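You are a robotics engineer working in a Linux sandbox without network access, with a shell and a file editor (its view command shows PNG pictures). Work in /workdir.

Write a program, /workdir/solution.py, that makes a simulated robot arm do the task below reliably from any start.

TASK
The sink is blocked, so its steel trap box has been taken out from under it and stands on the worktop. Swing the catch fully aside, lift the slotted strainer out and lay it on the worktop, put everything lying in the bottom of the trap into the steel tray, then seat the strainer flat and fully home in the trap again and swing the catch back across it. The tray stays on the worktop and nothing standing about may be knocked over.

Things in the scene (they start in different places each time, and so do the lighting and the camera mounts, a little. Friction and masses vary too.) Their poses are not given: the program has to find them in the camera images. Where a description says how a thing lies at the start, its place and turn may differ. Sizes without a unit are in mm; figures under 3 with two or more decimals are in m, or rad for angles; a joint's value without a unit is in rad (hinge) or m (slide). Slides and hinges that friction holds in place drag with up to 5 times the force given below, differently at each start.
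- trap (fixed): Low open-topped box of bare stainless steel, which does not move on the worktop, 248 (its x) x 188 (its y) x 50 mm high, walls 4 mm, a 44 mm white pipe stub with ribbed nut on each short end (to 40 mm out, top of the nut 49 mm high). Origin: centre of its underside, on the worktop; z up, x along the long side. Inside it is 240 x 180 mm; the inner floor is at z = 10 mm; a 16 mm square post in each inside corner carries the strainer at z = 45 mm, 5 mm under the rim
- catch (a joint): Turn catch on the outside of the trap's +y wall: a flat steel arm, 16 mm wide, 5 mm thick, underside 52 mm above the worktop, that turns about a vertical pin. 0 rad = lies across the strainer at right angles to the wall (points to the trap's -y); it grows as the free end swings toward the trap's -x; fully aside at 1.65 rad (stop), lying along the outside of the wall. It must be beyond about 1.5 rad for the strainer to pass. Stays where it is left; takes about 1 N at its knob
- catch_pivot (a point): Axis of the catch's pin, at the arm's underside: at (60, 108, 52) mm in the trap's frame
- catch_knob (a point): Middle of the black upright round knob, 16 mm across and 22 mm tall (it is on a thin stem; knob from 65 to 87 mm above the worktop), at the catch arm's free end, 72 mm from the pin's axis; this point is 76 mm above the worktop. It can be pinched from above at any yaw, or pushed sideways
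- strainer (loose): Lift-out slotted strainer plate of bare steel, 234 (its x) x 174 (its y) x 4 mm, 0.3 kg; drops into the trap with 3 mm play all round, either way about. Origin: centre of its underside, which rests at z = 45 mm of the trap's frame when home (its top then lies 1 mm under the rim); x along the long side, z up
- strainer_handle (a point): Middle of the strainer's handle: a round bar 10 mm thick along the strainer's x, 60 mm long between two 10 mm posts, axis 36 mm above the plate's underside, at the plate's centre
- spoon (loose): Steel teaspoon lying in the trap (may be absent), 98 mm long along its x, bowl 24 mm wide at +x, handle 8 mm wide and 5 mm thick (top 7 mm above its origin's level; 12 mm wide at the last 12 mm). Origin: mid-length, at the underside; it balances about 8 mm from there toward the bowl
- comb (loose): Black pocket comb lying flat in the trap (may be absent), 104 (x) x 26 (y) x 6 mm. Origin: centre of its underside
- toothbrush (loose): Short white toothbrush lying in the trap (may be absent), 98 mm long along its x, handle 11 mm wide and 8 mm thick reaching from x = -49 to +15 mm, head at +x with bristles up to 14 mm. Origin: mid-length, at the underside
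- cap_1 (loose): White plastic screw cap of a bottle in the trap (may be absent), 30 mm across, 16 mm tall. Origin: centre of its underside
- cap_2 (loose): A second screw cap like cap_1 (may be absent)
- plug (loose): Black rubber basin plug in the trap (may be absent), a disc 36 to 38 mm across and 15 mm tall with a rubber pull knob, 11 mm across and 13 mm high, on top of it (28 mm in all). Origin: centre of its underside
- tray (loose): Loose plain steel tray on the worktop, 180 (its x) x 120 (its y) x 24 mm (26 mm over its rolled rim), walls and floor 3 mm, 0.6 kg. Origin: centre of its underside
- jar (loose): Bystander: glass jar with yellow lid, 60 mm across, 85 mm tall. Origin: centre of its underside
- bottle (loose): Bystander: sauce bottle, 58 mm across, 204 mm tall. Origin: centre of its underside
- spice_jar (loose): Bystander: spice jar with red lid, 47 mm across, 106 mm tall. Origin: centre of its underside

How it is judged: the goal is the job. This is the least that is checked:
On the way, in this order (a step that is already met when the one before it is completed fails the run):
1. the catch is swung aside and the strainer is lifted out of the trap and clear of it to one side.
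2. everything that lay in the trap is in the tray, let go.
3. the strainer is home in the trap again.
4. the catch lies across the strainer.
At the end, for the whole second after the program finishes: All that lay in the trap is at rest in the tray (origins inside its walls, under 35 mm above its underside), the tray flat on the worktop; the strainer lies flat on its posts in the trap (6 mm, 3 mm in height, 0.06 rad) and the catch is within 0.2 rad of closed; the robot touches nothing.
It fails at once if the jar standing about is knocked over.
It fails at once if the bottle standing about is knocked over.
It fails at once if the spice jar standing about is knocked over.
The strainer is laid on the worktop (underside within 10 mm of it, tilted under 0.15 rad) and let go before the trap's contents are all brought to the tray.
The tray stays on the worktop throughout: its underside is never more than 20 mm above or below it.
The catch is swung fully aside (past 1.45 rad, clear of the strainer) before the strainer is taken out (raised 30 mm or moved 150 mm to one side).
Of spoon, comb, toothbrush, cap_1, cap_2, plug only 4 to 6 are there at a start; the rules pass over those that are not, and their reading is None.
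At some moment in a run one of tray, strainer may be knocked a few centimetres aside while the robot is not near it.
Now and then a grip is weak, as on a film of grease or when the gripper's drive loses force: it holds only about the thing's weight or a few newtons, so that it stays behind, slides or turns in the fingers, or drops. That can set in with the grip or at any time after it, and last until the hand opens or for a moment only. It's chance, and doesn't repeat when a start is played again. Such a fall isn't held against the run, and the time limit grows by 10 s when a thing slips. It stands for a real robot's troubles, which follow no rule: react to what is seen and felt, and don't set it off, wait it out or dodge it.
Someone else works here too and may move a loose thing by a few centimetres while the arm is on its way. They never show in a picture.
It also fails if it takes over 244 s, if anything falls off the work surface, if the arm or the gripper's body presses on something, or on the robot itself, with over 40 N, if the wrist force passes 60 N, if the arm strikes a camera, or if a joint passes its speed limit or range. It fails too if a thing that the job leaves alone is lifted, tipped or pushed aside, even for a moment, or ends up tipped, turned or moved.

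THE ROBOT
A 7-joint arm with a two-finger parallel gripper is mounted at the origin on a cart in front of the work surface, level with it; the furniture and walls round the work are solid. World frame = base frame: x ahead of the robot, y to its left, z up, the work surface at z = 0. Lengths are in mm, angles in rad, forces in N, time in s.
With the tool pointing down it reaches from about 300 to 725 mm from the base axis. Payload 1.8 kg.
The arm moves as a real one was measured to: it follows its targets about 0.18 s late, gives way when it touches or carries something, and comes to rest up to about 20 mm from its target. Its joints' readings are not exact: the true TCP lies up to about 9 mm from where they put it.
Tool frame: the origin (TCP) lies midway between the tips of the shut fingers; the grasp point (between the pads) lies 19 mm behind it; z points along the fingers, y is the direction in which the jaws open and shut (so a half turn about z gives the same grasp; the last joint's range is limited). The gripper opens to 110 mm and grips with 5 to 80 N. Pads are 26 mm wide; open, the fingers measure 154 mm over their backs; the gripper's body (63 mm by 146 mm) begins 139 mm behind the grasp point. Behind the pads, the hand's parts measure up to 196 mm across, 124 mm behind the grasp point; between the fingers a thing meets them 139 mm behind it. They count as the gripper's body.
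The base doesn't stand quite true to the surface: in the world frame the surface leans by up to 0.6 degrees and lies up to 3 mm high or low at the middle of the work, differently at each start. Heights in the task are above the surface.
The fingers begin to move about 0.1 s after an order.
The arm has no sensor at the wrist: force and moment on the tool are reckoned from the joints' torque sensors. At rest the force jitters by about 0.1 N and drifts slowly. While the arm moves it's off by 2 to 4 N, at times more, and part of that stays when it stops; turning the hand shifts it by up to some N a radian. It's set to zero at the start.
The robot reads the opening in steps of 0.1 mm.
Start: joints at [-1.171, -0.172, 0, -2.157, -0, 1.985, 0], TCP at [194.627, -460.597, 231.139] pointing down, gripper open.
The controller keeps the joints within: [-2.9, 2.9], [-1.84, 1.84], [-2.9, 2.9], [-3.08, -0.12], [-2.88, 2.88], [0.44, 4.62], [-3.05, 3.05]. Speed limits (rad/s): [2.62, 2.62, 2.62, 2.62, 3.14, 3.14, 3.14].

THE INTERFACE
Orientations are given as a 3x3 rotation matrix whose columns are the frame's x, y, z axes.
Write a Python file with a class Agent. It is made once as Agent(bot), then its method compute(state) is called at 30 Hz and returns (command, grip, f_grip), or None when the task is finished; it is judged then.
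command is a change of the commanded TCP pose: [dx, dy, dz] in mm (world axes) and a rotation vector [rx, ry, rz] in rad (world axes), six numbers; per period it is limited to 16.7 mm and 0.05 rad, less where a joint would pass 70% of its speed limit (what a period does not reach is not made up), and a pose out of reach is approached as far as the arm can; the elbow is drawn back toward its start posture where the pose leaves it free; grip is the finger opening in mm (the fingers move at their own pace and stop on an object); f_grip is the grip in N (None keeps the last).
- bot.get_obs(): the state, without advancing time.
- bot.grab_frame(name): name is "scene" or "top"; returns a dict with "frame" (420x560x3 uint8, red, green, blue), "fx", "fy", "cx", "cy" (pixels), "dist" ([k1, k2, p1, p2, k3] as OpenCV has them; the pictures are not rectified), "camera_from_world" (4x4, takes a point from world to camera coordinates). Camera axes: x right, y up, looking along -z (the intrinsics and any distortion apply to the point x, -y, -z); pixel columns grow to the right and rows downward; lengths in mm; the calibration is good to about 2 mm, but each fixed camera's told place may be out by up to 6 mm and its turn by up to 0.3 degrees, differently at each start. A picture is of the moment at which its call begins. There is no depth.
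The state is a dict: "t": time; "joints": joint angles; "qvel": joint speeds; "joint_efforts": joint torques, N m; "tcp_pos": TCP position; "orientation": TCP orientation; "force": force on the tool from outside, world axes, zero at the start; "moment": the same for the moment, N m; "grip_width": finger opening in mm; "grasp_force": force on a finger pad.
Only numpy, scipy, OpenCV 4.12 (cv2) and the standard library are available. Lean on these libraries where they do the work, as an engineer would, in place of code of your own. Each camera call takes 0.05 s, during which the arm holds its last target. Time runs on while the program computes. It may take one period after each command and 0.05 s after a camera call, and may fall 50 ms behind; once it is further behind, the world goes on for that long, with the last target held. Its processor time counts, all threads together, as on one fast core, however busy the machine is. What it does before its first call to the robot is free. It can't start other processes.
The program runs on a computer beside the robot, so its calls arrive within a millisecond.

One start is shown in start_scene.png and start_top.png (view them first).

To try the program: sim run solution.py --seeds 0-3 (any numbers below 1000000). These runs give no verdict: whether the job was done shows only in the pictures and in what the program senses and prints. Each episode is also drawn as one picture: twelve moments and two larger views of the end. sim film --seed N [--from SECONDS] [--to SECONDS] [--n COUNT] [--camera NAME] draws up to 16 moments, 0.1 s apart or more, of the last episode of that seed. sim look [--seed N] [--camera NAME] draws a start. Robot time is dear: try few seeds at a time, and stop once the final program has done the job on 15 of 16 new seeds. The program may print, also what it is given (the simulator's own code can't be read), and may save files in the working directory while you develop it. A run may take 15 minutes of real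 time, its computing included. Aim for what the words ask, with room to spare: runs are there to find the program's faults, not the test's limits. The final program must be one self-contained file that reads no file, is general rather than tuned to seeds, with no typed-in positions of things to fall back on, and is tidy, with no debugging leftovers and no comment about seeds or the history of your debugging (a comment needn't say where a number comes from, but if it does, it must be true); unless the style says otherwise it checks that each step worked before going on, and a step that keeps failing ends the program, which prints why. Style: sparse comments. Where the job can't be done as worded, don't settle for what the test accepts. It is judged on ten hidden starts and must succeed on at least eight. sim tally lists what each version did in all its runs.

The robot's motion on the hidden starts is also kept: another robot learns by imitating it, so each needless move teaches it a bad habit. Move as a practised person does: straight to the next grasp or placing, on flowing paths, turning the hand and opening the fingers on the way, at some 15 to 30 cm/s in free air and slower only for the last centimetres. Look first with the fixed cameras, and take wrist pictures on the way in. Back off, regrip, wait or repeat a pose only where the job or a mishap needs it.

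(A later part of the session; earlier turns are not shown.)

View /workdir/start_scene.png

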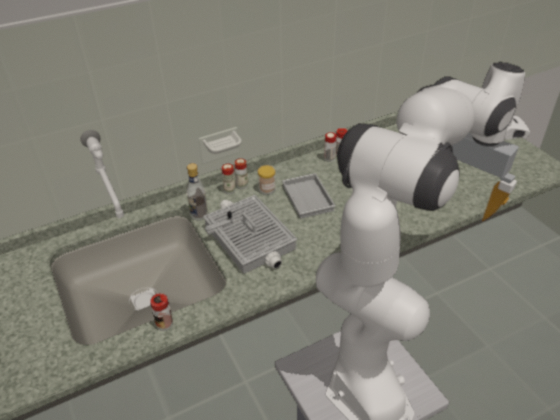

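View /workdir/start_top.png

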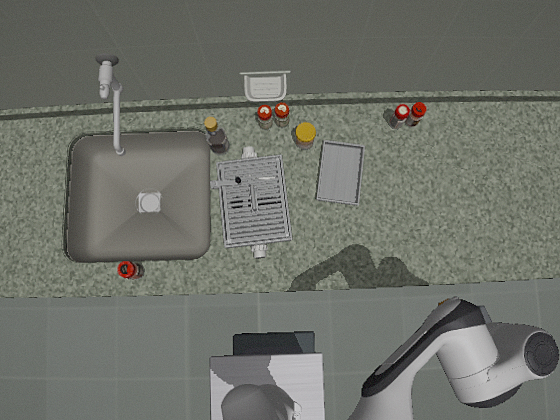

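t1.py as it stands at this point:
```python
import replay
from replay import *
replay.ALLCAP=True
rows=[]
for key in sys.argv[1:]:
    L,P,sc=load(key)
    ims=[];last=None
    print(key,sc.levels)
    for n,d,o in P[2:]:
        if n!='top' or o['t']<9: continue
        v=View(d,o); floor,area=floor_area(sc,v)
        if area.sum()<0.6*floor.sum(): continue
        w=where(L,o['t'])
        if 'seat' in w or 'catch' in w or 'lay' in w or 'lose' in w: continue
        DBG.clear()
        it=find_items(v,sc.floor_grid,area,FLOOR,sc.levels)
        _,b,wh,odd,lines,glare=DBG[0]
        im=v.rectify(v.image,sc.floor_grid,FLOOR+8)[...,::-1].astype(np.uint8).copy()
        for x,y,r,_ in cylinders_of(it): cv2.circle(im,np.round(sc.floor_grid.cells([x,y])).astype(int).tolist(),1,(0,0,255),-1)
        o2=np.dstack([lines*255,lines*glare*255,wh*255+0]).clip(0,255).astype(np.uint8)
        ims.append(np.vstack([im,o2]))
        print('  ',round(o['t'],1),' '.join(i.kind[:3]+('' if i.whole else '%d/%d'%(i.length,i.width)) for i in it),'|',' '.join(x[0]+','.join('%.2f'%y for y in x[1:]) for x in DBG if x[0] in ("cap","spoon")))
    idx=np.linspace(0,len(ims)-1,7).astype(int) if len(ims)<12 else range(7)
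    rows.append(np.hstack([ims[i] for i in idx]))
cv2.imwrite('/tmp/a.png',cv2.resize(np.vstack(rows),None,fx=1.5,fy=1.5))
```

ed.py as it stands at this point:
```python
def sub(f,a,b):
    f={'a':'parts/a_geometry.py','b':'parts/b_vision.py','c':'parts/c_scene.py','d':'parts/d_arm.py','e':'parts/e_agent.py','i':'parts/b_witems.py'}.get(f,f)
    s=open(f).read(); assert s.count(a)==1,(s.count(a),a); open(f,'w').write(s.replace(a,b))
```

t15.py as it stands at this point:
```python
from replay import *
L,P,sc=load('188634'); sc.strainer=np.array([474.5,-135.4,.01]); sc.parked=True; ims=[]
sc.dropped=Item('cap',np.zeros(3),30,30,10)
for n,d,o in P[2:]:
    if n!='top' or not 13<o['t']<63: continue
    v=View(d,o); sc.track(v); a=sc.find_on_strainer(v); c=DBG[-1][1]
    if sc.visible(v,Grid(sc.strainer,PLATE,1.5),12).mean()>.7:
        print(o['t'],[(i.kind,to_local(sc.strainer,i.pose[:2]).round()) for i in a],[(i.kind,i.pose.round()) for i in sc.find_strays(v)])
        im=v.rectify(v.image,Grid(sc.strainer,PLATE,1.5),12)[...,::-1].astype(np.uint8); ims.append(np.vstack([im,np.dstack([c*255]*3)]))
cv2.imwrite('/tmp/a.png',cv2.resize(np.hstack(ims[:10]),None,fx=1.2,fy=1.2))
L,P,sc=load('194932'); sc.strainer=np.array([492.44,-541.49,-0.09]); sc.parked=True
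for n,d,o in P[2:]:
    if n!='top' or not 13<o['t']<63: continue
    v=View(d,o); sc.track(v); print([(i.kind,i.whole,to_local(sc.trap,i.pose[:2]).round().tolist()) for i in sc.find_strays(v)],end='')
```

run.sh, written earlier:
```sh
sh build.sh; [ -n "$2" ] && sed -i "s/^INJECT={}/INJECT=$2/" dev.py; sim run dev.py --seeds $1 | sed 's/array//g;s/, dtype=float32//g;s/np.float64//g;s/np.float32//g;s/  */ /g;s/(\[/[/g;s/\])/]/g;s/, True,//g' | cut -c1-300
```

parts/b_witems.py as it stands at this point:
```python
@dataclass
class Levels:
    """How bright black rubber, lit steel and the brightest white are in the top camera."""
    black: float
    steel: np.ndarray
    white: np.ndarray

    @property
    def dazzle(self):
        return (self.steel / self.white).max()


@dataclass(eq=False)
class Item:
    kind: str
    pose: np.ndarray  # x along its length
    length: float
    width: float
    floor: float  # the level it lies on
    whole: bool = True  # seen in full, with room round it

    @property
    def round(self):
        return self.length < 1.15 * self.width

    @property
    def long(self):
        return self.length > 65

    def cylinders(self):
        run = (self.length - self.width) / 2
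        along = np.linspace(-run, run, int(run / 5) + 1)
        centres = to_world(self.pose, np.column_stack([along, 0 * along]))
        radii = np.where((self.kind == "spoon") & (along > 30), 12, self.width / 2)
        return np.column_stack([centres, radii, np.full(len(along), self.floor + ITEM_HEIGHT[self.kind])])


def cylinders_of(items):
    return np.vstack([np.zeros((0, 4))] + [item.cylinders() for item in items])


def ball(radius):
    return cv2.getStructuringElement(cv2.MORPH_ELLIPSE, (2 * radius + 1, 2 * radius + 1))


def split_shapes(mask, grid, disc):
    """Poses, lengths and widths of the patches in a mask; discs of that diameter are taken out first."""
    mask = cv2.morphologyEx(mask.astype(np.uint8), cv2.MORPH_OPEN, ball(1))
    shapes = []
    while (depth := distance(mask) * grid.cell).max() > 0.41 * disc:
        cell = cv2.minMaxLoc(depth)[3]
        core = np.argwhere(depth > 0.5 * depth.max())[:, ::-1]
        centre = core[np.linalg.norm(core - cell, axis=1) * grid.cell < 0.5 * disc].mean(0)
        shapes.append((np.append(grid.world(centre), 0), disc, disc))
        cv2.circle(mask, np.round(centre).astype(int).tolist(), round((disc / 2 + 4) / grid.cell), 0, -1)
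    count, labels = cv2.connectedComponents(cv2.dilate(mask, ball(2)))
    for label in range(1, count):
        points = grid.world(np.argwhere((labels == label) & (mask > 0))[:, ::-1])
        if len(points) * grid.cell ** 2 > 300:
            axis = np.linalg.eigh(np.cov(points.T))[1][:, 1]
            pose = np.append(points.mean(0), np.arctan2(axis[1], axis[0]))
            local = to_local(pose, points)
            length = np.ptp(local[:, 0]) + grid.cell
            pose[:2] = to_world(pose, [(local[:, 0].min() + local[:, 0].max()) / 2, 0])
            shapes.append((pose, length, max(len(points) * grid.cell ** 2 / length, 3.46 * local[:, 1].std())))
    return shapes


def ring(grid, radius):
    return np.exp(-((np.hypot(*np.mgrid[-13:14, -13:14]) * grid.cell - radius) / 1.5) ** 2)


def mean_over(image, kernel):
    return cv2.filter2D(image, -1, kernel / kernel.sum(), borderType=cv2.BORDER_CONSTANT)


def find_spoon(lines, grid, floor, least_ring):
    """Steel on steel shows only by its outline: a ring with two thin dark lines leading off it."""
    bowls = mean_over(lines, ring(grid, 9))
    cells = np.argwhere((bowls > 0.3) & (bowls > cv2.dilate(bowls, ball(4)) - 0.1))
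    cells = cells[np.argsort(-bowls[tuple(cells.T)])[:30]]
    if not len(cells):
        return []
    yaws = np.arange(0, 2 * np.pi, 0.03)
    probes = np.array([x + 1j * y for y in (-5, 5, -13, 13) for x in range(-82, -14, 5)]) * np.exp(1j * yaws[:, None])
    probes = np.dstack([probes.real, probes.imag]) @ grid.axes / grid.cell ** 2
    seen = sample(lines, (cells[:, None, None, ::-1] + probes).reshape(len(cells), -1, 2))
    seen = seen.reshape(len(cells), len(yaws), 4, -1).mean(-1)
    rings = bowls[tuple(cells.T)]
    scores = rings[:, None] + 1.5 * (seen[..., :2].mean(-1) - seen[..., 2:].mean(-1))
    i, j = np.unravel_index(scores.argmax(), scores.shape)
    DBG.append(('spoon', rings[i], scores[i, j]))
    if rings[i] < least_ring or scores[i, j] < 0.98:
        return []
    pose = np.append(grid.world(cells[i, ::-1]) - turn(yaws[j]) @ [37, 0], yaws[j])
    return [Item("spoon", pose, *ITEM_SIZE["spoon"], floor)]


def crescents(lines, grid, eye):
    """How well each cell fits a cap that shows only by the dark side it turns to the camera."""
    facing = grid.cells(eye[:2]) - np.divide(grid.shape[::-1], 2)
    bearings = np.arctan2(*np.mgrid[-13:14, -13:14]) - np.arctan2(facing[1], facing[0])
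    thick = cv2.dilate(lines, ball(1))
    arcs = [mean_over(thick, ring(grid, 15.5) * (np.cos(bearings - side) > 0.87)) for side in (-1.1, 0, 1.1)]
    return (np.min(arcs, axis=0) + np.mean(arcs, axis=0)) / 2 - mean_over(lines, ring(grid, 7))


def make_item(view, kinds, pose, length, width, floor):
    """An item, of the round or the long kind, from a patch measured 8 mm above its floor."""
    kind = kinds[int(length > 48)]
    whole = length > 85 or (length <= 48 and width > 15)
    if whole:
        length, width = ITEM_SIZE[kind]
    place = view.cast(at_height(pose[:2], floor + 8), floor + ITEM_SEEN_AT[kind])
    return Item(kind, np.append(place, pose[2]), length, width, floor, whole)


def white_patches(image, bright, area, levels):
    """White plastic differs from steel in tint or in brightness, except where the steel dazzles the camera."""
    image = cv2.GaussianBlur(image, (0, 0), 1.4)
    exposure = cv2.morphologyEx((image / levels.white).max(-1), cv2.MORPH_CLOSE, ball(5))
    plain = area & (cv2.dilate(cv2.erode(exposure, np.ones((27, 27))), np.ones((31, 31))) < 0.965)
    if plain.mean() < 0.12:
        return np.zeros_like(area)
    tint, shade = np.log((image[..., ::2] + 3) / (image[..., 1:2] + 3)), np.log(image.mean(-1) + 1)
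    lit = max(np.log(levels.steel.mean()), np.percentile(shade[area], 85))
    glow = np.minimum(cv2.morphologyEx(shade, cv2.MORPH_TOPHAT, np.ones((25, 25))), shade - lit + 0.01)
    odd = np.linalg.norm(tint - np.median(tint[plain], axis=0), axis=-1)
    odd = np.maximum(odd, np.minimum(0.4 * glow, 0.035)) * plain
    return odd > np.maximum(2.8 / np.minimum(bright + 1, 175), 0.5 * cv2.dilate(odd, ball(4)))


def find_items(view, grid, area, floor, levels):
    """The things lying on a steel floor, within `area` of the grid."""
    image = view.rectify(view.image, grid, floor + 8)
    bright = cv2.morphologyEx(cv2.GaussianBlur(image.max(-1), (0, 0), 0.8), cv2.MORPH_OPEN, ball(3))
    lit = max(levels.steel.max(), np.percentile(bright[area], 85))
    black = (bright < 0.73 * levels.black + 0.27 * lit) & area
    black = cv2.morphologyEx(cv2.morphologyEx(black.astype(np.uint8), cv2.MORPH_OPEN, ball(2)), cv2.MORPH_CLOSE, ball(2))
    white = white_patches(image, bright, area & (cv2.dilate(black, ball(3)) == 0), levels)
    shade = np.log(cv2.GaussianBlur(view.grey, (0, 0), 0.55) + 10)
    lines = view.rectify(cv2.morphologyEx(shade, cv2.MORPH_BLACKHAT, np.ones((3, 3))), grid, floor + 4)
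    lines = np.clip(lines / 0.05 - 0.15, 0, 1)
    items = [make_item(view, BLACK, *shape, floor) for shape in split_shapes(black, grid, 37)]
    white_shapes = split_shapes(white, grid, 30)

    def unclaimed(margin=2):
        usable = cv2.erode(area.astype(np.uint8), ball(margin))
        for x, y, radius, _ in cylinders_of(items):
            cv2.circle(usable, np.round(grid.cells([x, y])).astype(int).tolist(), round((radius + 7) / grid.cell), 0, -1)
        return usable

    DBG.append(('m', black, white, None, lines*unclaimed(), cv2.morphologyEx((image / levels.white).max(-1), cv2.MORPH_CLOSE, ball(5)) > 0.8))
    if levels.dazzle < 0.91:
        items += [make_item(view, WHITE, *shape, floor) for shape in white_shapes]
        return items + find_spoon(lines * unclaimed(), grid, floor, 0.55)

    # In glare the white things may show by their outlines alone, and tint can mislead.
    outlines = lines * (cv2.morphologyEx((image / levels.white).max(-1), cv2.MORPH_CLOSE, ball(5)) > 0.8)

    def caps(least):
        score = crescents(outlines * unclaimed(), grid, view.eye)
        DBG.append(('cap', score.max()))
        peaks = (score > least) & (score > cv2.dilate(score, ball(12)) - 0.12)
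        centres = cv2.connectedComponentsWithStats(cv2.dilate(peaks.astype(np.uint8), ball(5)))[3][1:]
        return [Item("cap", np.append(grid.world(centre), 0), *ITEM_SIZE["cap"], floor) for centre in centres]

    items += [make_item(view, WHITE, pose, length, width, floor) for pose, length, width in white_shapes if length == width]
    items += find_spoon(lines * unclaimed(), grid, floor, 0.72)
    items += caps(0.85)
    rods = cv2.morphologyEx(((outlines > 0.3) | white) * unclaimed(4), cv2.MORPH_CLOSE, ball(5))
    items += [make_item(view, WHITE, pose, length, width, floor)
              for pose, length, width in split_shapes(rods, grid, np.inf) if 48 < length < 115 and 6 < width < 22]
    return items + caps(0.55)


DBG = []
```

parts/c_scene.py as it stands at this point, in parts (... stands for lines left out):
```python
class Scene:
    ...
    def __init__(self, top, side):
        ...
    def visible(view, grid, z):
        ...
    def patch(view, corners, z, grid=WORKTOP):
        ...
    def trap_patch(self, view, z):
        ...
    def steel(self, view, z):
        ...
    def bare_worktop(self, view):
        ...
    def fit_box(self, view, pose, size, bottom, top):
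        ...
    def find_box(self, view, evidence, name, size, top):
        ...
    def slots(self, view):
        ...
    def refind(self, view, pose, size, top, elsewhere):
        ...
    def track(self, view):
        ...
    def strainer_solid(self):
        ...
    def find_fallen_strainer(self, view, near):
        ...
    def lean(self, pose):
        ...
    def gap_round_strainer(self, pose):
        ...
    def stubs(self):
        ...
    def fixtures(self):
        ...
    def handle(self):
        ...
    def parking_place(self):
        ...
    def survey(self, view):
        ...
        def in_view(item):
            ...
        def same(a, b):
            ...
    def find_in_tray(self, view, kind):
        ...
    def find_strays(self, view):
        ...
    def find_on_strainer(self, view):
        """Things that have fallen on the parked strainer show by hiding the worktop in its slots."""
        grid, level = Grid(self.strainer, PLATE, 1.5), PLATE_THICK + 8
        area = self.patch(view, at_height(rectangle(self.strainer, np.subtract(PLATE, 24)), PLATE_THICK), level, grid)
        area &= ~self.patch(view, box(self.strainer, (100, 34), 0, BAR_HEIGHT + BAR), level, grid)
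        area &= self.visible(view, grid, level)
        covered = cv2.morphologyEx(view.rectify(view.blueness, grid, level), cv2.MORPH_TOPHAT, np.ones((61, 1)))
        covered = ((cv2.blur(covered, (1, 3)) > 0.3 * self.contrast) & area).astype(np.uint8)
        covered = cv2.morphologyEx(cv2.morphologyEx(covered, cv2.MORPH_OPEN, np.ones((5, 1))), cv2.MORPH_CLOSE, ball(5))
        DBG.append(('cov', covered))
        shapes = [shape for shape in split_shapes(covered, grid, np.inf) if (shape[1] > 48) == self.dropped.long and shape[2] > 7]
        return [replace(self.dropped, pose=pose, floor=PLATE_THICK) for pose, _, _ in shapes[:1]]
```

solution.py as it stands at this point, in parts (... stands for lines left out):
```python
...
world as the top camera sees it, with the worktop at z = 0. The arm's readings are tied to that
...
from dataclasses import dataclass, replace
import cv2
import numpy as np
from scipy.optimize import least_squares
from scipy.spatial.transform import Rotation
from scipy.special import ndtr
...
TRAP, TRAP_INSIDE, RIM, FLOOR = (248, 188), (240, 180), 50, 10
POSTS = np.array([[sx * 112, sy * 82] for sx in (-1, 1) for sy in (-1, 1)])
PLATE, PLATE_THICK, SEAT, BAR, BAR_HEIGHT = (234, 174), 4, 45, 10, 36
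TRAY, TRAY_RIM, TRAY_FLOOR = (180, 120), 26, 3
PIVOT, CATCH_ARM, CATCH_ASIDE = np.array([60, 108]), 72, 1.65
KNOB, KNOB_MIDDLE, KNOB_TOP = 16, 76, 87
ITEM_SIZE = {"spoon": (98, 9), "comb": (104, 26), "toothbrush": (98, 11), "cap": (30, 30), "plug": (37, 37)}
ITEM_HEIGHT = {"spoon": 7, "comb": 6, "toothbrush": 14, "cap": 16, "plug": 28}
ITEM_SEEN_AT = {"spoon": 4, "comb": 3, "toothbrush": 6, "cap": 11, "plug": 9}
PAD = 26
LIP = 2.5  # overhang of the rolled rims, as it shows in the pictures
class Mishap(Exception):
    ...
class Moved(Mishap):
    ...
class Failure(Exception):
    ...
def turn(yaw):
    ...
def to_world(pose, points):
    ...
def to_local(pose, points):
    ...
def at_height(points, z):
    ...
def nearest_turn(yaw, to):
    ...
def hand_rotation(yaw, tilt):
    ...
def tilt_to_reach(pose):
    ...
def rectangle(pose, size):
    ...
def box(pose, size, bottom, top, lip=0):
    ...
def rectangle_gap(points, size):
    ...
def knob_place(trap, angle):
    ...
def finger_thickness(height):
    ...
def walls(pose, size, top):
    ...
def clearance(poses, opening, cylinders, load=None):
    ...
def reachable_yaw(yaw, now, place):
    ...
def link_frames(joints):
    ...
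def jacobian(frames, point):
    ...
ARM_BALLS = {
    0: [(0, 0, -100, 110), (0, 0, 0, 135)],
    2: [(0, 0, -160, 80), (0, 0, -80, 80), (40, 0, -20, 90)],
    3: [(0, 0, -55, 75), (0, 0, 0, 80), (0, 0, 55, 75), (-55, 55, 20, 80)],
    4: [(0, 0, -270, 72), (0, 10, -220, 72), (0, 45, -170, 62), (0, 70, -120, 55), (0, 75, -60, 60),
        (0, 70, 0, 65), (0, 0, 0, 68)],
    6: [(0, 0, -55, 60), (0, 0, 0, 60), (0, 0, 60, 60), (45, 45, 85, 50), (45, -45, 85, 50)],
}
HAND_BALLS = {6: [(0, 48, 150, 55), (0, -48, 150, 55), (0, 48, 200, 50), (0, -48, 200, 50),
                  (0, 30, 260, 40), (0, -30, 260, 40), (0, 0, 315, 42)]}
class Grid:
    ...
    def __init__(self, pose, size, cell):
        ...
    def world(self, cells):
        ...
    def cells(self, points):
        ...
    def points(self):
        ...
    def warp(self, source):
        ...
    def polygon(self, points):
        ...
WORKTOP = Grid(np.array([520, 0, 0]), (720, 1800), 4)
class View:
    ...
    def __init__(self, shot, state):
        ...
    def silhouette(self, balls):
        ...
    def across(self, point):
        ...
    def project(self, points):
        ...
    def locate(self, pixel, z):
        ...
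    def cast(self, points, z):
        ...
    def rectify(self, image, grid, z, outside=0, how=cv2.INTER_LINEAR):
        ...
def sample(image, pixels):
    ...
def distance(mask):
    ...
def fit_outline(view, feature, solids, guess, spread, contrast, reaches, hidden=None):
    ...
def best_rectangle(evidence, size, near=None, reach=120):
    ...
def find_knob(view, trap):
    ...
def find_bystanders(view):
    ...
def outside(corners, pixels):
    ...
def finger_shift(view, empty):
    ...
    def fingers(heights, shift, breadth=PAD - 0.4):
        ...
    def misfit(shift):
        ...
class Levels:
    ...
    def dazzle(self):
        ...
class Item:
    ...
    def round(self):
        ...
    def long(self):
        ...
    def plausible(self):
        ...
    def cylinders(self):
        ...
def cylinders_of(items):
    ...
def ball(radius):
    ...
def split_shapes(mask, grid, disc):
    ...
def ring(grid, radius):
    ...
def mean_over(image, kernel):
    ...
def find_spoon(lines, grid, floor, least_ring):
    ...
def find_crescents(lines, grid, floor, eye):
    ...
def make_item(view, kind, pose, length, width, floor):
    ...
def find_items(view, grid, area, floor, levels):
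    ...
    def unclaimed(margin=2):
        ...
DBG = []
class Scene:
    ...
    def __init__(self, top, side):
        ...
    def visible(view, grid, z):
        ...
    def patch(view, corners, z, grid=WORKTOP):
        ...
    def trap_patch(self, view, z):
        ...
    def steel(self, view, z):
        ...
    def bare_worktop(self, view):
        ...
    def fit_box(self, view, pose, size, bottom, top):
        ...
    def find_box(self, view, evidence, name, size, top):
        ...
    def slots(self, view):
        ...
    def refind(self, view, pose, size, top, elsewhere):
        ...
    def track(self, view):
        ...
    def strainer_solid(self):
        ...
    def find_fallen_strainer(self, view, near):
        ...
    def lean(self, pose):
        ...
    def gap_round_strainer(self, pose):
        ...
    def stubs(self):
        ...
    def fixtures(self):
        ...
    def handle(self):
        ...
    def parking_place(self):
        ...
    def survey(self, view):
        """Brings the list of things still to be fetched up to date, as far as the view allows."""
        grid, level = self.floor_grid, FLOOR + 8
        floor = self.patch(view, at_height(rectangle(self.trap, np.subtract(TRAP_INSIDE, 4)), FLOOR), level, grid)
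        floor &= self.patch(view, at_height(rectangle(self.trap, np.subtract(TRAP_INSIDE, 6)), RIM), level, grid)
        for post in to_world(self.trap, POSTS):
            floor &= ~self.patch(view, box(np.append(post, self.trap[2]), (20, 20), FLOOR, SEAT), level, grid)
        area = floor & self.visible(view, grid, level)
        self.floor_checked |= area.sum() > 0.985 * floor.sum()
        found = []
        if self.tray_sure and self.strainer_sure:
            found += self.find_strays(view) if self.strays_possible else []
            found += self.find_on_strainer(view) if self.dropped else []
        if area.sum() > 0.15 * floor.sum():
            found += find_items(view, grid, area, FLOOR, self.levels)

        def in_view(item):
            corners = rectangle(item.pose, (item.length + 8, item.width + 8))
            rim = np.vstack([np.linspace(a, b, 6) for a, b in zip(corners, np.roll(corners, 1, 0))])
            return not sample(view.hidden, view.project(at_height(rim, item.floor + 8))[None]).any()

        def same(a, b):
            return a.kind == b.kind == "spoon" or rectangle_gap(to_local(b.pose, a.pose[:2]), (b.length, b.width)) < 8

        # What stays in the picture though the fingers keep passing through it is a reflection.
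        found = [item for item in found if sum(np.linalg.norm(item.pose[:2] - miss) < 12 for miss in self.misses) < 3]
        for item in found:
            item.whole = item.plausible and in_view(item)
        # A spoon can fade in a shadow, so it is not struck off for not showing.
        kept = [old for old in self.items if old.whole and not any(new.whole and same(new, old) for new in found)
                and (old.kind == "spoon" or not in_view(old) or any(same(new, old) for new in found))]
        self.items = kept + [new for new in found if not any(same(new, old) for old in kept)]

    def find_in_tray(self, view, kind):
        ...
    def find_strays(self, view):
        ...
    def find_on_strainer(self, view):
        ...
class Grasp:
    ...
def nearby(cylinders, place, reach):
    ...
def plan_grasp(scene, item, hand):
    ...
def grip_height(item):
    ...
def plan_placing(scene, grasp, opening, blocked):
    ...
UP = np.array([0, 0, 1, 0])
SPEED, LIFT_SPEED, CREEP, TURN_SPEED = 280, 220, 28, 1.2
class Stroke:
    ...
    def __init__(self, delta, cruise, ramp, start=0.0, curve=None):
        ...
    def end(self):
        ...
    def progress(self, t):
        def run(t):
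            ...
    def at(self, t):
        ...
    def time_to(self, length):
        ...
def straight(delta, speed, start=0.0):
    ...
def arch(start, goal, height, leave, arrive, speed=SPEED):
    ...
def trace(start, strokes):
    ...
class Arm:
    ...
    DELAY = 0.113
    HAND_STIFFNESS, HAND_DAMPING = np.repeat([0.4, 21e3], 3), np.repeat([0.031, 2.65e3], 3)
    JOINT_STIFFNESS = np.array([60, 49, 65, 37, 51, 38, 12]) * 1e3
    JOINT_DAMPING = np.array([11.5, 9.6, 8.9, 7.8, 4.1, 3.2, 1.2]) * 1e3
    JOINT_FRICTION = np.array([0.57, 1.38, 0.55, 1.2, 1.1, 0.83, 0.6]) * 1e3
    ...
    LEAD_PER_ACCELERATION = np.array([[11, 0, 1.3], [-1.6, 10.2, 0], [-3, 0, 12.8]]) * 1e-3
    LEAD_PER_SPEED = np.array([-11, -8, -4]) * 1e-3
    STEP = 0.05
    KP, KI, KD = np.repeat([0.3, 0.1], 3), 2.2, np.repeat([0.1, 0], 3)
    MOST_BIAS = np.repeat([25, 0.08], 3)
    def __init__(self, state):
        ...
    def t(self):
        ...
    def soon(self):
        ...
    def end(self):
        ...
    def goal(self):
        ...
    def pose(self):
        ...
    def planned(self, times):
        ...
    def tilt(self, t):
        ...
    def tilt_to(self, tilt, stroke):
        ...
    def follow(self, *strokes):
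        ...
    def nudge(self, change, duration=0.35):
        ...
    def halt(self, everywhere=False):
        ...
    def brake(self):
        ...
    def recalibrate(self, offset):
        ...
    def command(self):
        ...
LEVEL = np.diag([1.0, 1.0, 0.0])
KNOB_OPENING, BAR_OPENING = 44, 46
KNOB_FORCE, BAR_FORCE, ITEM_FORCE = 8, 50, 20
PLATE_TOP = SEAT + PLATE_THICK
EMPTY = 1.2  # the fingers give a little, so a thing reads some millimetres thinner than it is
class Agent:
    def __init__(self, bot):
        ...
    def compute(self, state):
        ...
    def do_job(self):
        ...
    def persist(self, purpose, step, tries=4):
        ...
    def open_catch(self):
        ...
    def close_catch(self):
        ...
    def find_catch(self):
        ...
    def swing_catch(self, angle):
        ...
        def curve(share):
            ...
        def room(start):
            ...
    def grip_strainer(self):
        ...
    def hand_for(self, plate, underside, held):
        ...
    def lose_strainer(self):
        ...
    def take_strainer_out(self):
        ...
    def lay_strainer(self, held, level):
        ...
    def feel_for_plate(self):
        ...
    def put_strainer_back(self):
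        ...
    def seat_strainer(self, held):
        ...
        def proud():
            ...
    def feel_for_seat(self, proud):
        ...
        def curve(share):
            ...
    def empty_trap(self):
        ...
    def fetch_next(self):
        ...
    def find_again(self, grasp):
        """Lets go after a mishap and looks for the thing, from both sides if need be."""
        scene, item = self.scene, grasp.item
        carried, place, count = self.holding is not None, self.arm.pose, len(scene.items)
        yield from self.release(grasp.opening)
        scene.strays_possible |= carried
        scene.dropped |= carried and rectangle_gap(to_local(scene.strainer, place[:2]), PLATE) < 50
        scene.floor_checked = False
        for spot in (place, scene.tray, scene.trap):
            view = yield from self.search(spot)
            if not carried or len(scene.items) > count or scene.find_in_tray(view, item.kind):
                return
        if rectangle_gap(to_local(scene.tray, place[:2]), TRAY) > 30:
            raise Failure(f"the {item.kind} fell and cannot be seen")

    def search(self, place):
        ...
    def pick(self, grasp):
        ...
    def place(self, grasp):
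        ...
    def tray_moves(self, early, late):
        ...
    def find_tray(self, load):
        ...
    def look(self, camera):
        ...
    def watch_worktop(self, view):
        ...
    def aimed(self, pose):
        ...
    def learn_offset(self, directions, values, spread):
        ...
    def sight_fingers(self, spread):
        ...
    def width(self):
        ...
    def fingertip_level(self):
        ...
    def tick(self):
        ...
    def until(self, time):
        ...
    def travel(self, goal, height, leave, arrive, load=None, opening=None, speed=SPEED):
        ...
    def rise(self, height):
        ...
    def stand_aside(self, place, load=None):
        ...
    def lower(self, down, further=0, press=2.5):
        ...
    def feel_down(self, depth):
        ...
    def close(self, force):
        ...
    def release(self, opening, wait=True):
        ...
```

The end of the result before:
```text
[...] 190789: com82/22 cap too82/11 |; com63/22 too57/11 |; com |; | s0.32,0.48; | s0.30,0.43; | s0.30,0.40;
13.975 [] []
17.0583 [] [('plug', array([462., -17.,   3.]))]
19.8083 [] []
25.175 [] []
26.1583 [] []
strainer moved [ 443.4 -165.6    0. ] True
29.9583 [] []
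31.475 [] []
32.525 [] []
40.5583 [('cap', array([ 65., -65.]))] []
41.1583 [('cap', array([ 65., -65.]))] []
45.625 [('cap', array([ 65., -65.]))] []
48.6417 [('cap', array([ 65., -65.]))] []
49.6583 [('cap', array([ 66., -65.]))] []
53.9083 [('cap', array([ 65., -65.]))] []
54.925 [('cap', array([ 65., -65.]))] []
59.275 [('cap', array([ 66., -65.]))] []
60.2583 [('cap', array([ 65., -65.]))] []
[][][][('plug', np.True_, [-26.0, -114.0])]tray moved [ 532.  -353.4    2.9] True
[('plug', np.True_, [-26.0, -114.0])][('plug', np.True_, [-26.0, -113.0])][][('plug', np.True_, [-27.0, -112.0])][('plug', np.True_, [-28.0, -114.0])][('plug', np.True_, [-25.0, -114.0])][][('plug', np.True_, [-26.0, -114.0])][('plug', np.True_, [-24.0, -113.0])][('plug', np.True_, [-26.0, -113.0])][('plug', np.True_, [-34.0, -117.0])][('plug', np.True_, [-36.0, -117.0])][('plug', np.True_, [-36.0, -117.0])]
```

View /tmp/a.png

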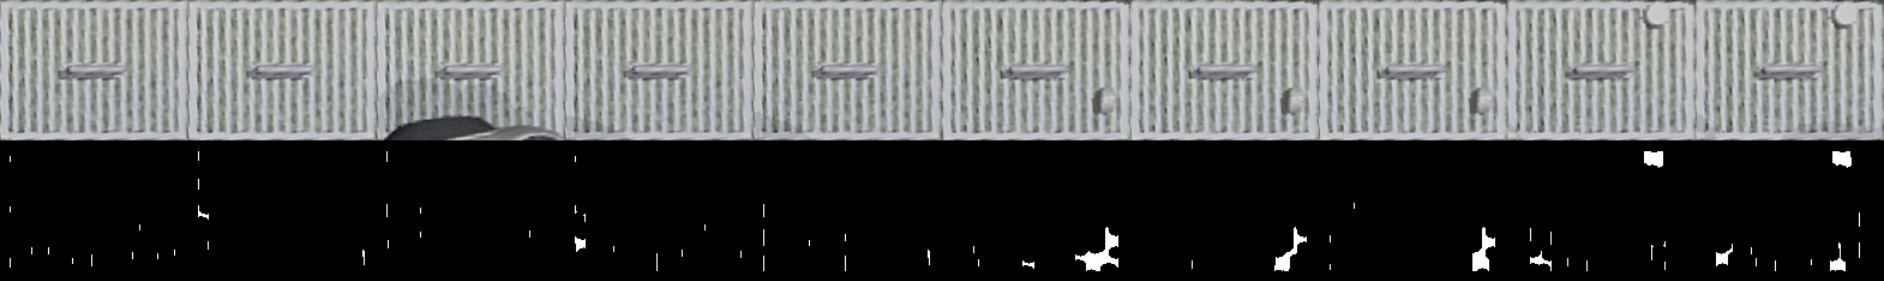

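```bash
cd /workdir; python t1.py 189518 192640 >/dev/null
```

View /tmp/a.png

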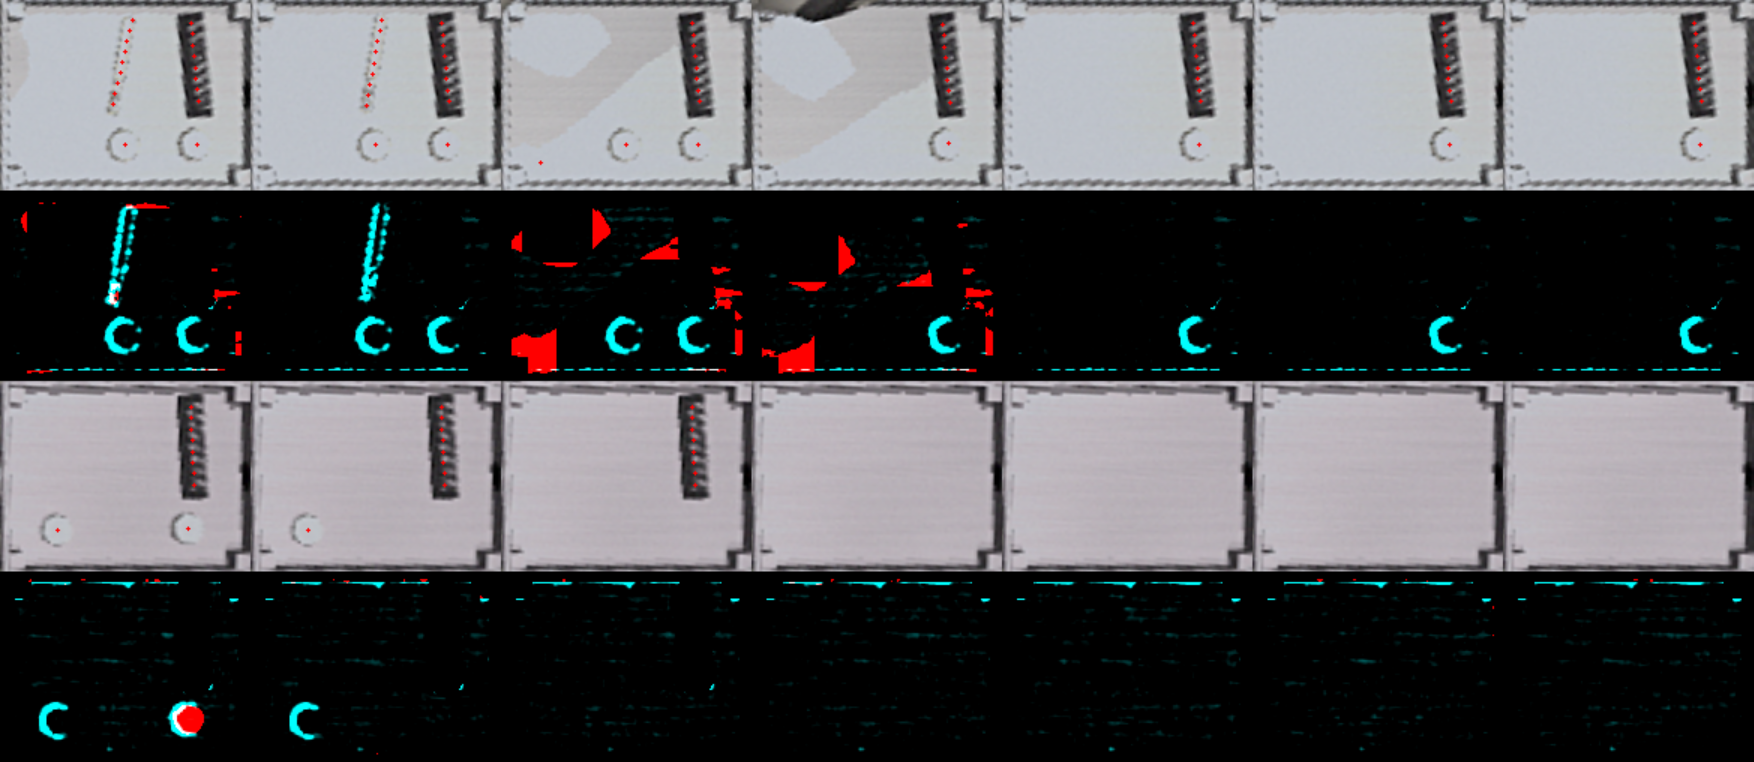

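```bash
cd /workdir; python - <<'E'
from ed import sub
sub('i','''    exposure = cv2.morphologyEx((image / levels.white).max(-1), cv2.MORPH_CLOSE, ball(5))
    plain = area & (cv2.dilate(cv2.erode(exposure, np.ones((27, 27))), np.ones((31, 31))) < 0.965)
''','''    clipped = ((image / levels.white).max(-1) > 0.965) & area
    _, labels, stats, _ = cv2.connectedComponentsWithStats(clipped.astype(np.uint8))
    too_large = clipped & (stats[labels, cv2.CC_STAT_AREA] * cell ** 2 > 2200)
    plain = area & (cv2.dilate(too_large.astype(np.uint8), ball(4)) == 0)
''')
sub('i','def white_patches(image, bright, area, levels):','def white_patches(image, bright, area, cell, levels):')
sub('i','== 0), levels)','== 0), grid.cell, levels)')
sub('c','''(cv2.blur(covered, (1, 3)) > 0.3 * self''','''(cv2.blur(covered, (1, 3)) > 0.36 * self''')
# bookkeeping of dropped things
sub('e','''        for spot in (place, scene.tray, scene.trap):
            view = yield from self.search(spot)
            if not carried or len(scene.items) > count or scene.find_in_tray(view, item.kind):
                return
        if rectangle_gap(to_local(scene.tray, place[:2]), TRAY) > 30:
            raise Failure(f"the {item.kind} fell and cannot be seen")
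''','''        for spot in (place, scene.tray, scene.trap):
            view = yield from self.search(spot)
            if not carried or len(scene.items) > count or scene.find_in_tray(view, item.kind):
                return
        if rectangle_gap(to_local(scene.tray, place[:2]), TRAY) > 30:
            raise Failure(f"the {item.kind} fell and cannot be seen")
''')
sub('c','''        # A spoon can fade in a shadow, so it is not struck off for not showing.
''','''        # The spoon, and anything outside the trap, can fade in a shadow: it is not struck off for that.
''')
sub('c','(old.kind == "spoon" or not in_view(old)','(old.kind == "spoon" or old.floor != FLOOR or not in_view(old)')
E
python t1.py 194932 192418 188634 192640 198313 189518 197806 191857 190734 191548 195166 192665 189697 195658 195273 190789| sed 's/Levels(.*//;s/|.*//' | awk '/^[0-9]/{printf "\n%s:",$1;next}{$1="";if($0!=p)printf "%s;", $0;p=$0}'; python t15.py | head -20 | tr '\n' ' '; echo;  sh run.sh 31 "{2:12,3:130}"; sh run.sh 32 "{2:250,8:200,9:330}"
```

```text

194932: com cap; cap;
192418: com cap too; com;;
188634: com cap cap spo too; com cap spo too; com cap too; plu cap too58/17; plu cap too54/17; com cap too; cap too; cap;;
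192640: com cap cap; com cap; com;;
198313: com spo cap cap too; spo;;
189518: com cap cap too; com cap cap; com cap;
197806: com spo cap too; com cap too; cap too; cap;
191857: com cap cap too68/10 spo; com84/21 cap spo; com spo; spo;;
190734: com cap too spo; com cap spo; cap spo; cap;;
191548: cap cap spo; cap spo; cap;;
195166: com cap too; com77/22 too; com;;
192665: com cap too; com67/24 too; too;;
189697: com spo cap; com spo; com;;
195658: com cap cap too spo; com cap cap too; com cap too; com too; com;;
195273: com73/22 cap spo; com cap spo; cap spo; cap;;
190789: com82/22 cap too82/11; com63/22 too57/11; com;;13.975 [] [] 17.0583 [] [('plug', array([462., -17.,   3.]))] 19.8083 [] [] 25.175 [] [] 26.1583 [] [] strainer moved [ 443.4 -165.6    0. ] True 29.9583 [] [] 31.475 [] [] 32.525 [] [] 40.5583 [('cap', array([ 65., -65.]))] [] 41.1583 [('cap', array([ 65., -66.]))] [] 45.625 [('cap', array([ 65., -65.]))] [] 48.6417 [('cap', array([ 65., -65.]))] [] 49.6583 [('cap', array([ 66., -65.]))] [] 53.9083 [('cap', array([ 66., -66.]))] [] 54.925 [('cap', array([ 66., -65.]))] [] 59.275 [('cap', array([ 66., -66.]))] [] 60.2583 [('cap', array([ 65., -65.]))] [] [][][][('plug', np.True_, [-26.0, -114.0])]tray moved [ 532.  -353.4    2.9] True [('plug', np.True_, [-26.0, -114.0])][('plug', np.True_, [-26.0, -113.0])][][('plug', np.True_, [-27.0, -112.0])][('plug', np.True_, [-28.0, -114.0])][('plug', np.True_, [-25.0, -114.0])][][('plug', np.True_, [-26.0, -114.0])][('plug', np.True_, [-24.0, -113.0])][('plug', np.True_, [-26.0, -113.0])][('plug', np.True_, [-34.0, -117.0])][('plug', np.True_, [-36.0, -117.0])][('plug', np.True_, [-36.0, -117.0])]
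seed 31: ran (73.53 s, 0.46 s of it while the program computed)
 peaks (forces smoothed over 0.04 s; joint_speed as a share of its limit): {'wrist_N': 10.93, 'joint_speed': 0.46}; upsets: ['tray was moved 18 mm at 9.5 s', 'strainer knocked at 31.9 s']
 printed:
 knob 13.818 [-19.82 113.45] 1.6389338787960017 [ 1.22 -9.34 0.56 0. ]
 touch [623.18 -79.86 54.49 -0.01] [623.89 -79.36 58. -0.01]
 bar 6.063000000000001 [-1.21 -0. -6.09] [-3.33 -6.02 5.8 0. ] [0. 0.]
 INJECT 2 8.775 [622.05 -79.76 65.95 -0.01]
 tray moved [ 496.79 -376.64 2.28] True
 fallen [ 592.22 -177.95 -0.02] [ 627.46 -100.5 -0.02] False
 11.2 s, while trying to lay the strainer on the worktop: it slipped out of the fingers
 touch [ 628.2 -100.65 46.8 -0.02] [ 627.46 -100.5 58. -0.02]
 bar 6.063000000000001 [-1.19 -0. -5.13] [-3.33 -6.02 5.8 0. ] [0. 0.]
 INJECT 3 15.725 [ 590.53 -205.26 121.8 -0.02]
 fallen [ 549.94 -330.87 -0.02] [ 524.98 -264.47 -0.02] False
 18.5 s, while trying to lay the strainer on the worktop: it slipped out of the fingers
 touch [ 525.83 -264.64 23.97 -0.02] [ 524.98 -264.47 69. -0.02]
 bar 6.063000000000001 [-0.71 -0. -4.6 ] [-3.33 -6.02 5.8 0. ] [0. 0.]
 laid -0.25715004081458837
 felt plate -2.111217309858368
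 items 28.4917 [('comb', 104, 26, np.True_, [ -6., -33.]), ('spoon', 98, 9 [-73., -34.]), ('cap', 30, 30 [-65., 54.]), ('cap', 30, 30 [68., 55.]), ('toothbrush', 98, 11, np.True_, [ 67., -32.])] [('spoon', [0.98, 2.1 ]), ('cap', [1.]), ('cap', [0.12])] True 0.99
 grasp cap [559.37 -24.69 14. -1.18] 50 8.3
 down [-1.22 -1.33 0.02 -0. ]
 width 26.649 19.999252134002745
 strainer moved [ 464.87 -616.92 -0.01] True
 strainer moved [ 504.39 -617.01 -0.02] True
 placed [50. 0. 8.5 -3.53] -2.294002257878761
 items 34.3917 [('comb', 104, 26, np.True_, [ -6., -33.]), ('spoon', 98, 9 [-73., -34.]), ('cap', 30, 30 [68., 55.]), ('toothbrush', 98, 11, np.True_, [ 67., -32.])] [('spoon', [0.98, 2.11]), ('cap', [1.]), ('cap', [0.12])] True 0.99
 grasp toothbrush [ 690.11 -111.94 10. -1.41] 31 12.7
 down [-0.77 1.37 0.21 0. ]
 width 8.742 20.112751143063235
 placed [-24. -31. 4.5 -3.14] -0.5011416614879369
 items 39.325 [('comb', 104, 26, np.True_, [ -6., -33.]), ('spoon', 98, 9 [-73., -34.]), ('cap', 30, 30 [68., 55.])] [('spoon', [0.99, 2.1 ]), ('cap', [1.]), ('cap', [0.27])] True 0.99
 grasp spoon [ 551.55 -127.17 10. -1.49] 29 8.7
 down [-1.32 0.37 -1.88 0. ]
 width 5.4990000000000006 20.07716970068884
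 44.3 s, while trying to bring a thing to the tray: it slipped out of the fingers
 items 44.2583 [('comb', 104, 26, np.True_, [ -6., -33.]), ('spoon', 98, 9 [-75., -32.]), ('cap', 30, 30 [68., 55.])] [('spoon', [0.99, 2.11]), ('cap', [1.]), ('cap', [0.12])] True 0.99
 grasp spoon [ 549.28 -115.68 10. -1.49] 25 8.2
 down [ 1.15 -0.46 -2.17 0. ]
 width 3.5250000000000004 20.0702257577791
 placed [-29. 31. 4.5 -3.14] -1.8452004056031734
 items 49.4833 [('comb', 104, 26, np.True_, [ -6., -33.]), ('cap', 30, 30 [68., 55.])] [('spoon', [0.63, 0.84]), ('cap', [1.]), ('cap', [0.28])] True 0.99
 grasp comb [ 617.2 -112.68 10. -1.65] 46 42.0
 down [ 0.01 0.48 -0.57 0. ]
 width 21.855000000000004 20.002120304980053
 placed [-24. 0. 4.5 -3.14] -1.3317058167828923
 items 54.5667 [('cap', 30, 30 [68., 55.])] [('spoon', [0.63, 0.84]), ('cap', [1.]), ('cap', [0.26])] True 0.99
 grasp cap [692.91 -25.09 14. -1.96] 50 7.3
 down [-1.41 0.16 -1.11 0. ]
 width 25.239 19.994240566156805
 placed [ 50. -36. 8.5 -4.71] 0.9945335820206775
 items 59.7833 [] [('cap', [0.08]), ('cap', [0.08])] True 0.99
 touch [ 505.55 -619.9 5.38 -0.02] [ 506.91 -620.17 14.73 -0.02]
 bar 2.9610000000000003 [-2.91 3.53 -8.97] [-3.33 -6.02 5.8 0. ] [-0.13 -0.11]
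 seat -1.6386888785561098 [ 5.18 -4.44]
 knob 13.536000000000001 [61.27 35.99] -0.017632179583980275 [-3.33 -6.02 5.8 0. ]
 log 190071
seed 31 drawn, picture: /workdir/pics/film_55_31.png
1 run
seed 32: ran (96.24 s, 0.41 s of it while the program computed)
 peaks (forces smoothed over 0.04 s; joint_speed as a share of its limit): {'wrist_N': 20.37, 'joint_speed': 0.46}; upsets: ['strainer knocked at 23.4 s']
 printed:
 knob 13.818 [ -9.39 113.61] 1.6515296452418524 [ 1.78 -11.89 0.62 0. ]
 touch [509.3 41.21 53.16 -0.07] [510.65 39.34 58. -0.07]
 bar 6.063000000000001 [-2.15 -0. -5.72] [ 0.84 -12.28 4.6 0. ] [0. 0.]
 INJECT 2 9.8917 [ 496.91 -209.77 81.37 -0.42]
 fallen [ 490.89 -343.81 -0.61] [ 490.09 -264.16 -0.49] False
 12.8 s, while trying to lay the strainer on the worktop: it slipped out of the fingers
 touch [ 490.63 -264.48 22.91 -0.49] [ 490.09 -264.16 69. -0.49]
 bar 6.063000000000001 [-0.48 -0. -5.15] [ 0.84 -12.28 4.6 0. ] [0. 0.]
 laid 1.9462033833340087
 felt plate 1.720952170154602
 items 22.0917 [('plug', 37, 37 [ 3., 50.]), ('comb', 104, 26, np.True_, [ 65., -33.]), ('spoon', 98, 9 [-71., -35.]), ('cap', 30, 30 [-62., 50.]), ('toothbrush', 98, 11, np.True_, [ 5., -31.])] [('spoon', [0.99, 2.36]), ('cap', [0.97]), ('cap', [0.16])] True 0.98
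 grasp plug [517.1 88.79 14. -1.18] 57 8.1
 down [-1.8 -1.68 -1.14 -0. ]
 width 32.994 19.998577279038727
 strainer moved [ 441.62 -505.42 -0.87] True
 placed [50. 0. 8.5 -3.53] -2.2917387859668352
 items 28.3417 [('comb', 104, 26, np.True_, [ 65., -33.]), ('spoon', 98, 9 [-71., -35.]), ('cap', 30, 30 [-63., 50.]), ('toothbrush', 98, 11, np.True_, [ 5., -31.])] [('spoon', [0.99, 2.38]), ('cap', [0.99]), ('cap', [0.16])] True 0.98
 grasp cap [451.71 93.74 14. -1.37] 50 8.5
 down [-1.21 -0.56 -0.27 -0. ]
 width 26.649 19.990082564509066
 placed [ 50. -36. 8.5 -4.71] -2.1880173813393604
 items 33.8417 [('comb', 104, 26, np.True_, [ 65., -33.]), ('spoon', 98, 9 [-71., -35.]), ('toothbrush', 98, 11, np.True_, [ 5., -31.])] [('spoon', [0.99, 2.32]), ('cap', [0.55]), ('cap', [0.17])] True 0.98
 grasp comb [573.21 1.37 10. -1.69] 46 7.3
 down [-1.06 -0.4 0.18 -0. ]
 width 23.547 20.157949517306406
 placed [-24. 0. 4.5 -3.14] -0.1653619106423143
 items 38.7083 [('spoon', 98, 9 [-71., -35.]), ('toothbrush', 98, 11, np.True_, [ 5., -31.])] [('spoon', [0.99, 2.35]), ('cap', [0.58]), ('cap', [0.2])] True 0.98
 grasp toothbrush [513.63 7.72 10. -1.6 ] 31 30.7
 down [-1.44 -0.33 -0.95 0. ]
 width 8.742 20.072689995286055
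 placed [-24. -31. 4.5 -3.14] -0.12624131735146982
 items 44.0083 [('spoon', 98, 9 [-71., -35.])] [('spoon', [0.99, 2.35]), ('cap', [0.21]), ('cap', [0.21])] True 0.98
 grasp spoon [437.64 14.08 10. -1.61] 29 9.7
 down [-1.12 -0.21 -1.81 0. ]
 width 5.4990000000000006 20.027458833642626
 INJECT 8 48.3417 [ 510.91 -168.39 74.26 -1.25]
 51.4 s, while trying to bring a thing to the tray: it slipped out of the fingers
 items 51.375 [('toothbrush', 98, 11, np.True_, [ 34., -256.])] [('cap', [0.16]), ('cap', [0.16])] False 0.98
 grasp toothbrush [ 525.86 -218.14 0. -1.47] 31 20.6
 down [ 1.01 -0.88 -0.26 -0. ]
 width 5.4990000000000006 20.00486170687509
 placed [-24. 31. 4.5 -3.14] -0.2045855570550419
 items 55.6917 [] [('cap', [0.2]), ('cap', [0.2])] True 0.98
 touch [ 440.52 -506.04 4.68 -0.87] [ 441.68 -505.56 13.62 -0.87]
 bar 6.345000000000001 [-0.29 -0. -4.71] [ 0.84 -12.28 4.6 0. ] [0. 0.]
 seat 26.43587118576039 [ 4.62 -0.81]
 felt 26.43587118576039 26.31510715252972 [4.23 2.79]
 tray moved [ 690.01 -232.51 1.8 ] True
 fallen [510.65 39.34 -0.07] [508.51 37.49 -0.07] False
 69.6 s, while trying to seat the strainer: the strainer is not home
 fallen [508.51 37.49 -0.07] [506.37 35.64 -0.07] False
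 74.6 s, while trying to seat the strainer: the strainer was not under the fingers
 fallen [506.37 35.64 -0.07] [504.23 33.79 -0.07] False
 79.6 s, while trying to seat the strainer: the strainer was not under the fingers
 fallen [504.23 33.79 -0.07] [502.09 31.94 -0.07] False
 84.7 s, while trying to seat the strainer: the strainer was not under the fingers
 fallen [502.09 31.94 -0.07] [499.95 30.09 -0.07] False
 89.7 s, while trying to seat the strainer: the strainer was not under the fingers
 fallen [499.95 30.09 -0.07] [497.81 28.24 -0.07] False
 94.7 s, while trying to seat the strainer: the strainer was not under the fingers
 Stopped: could not seat the strainer: the strainer was not under the fingers
 log 190605
seed 32 drawn, picture: /workdir/pics/film_56_32.png
1 run
```

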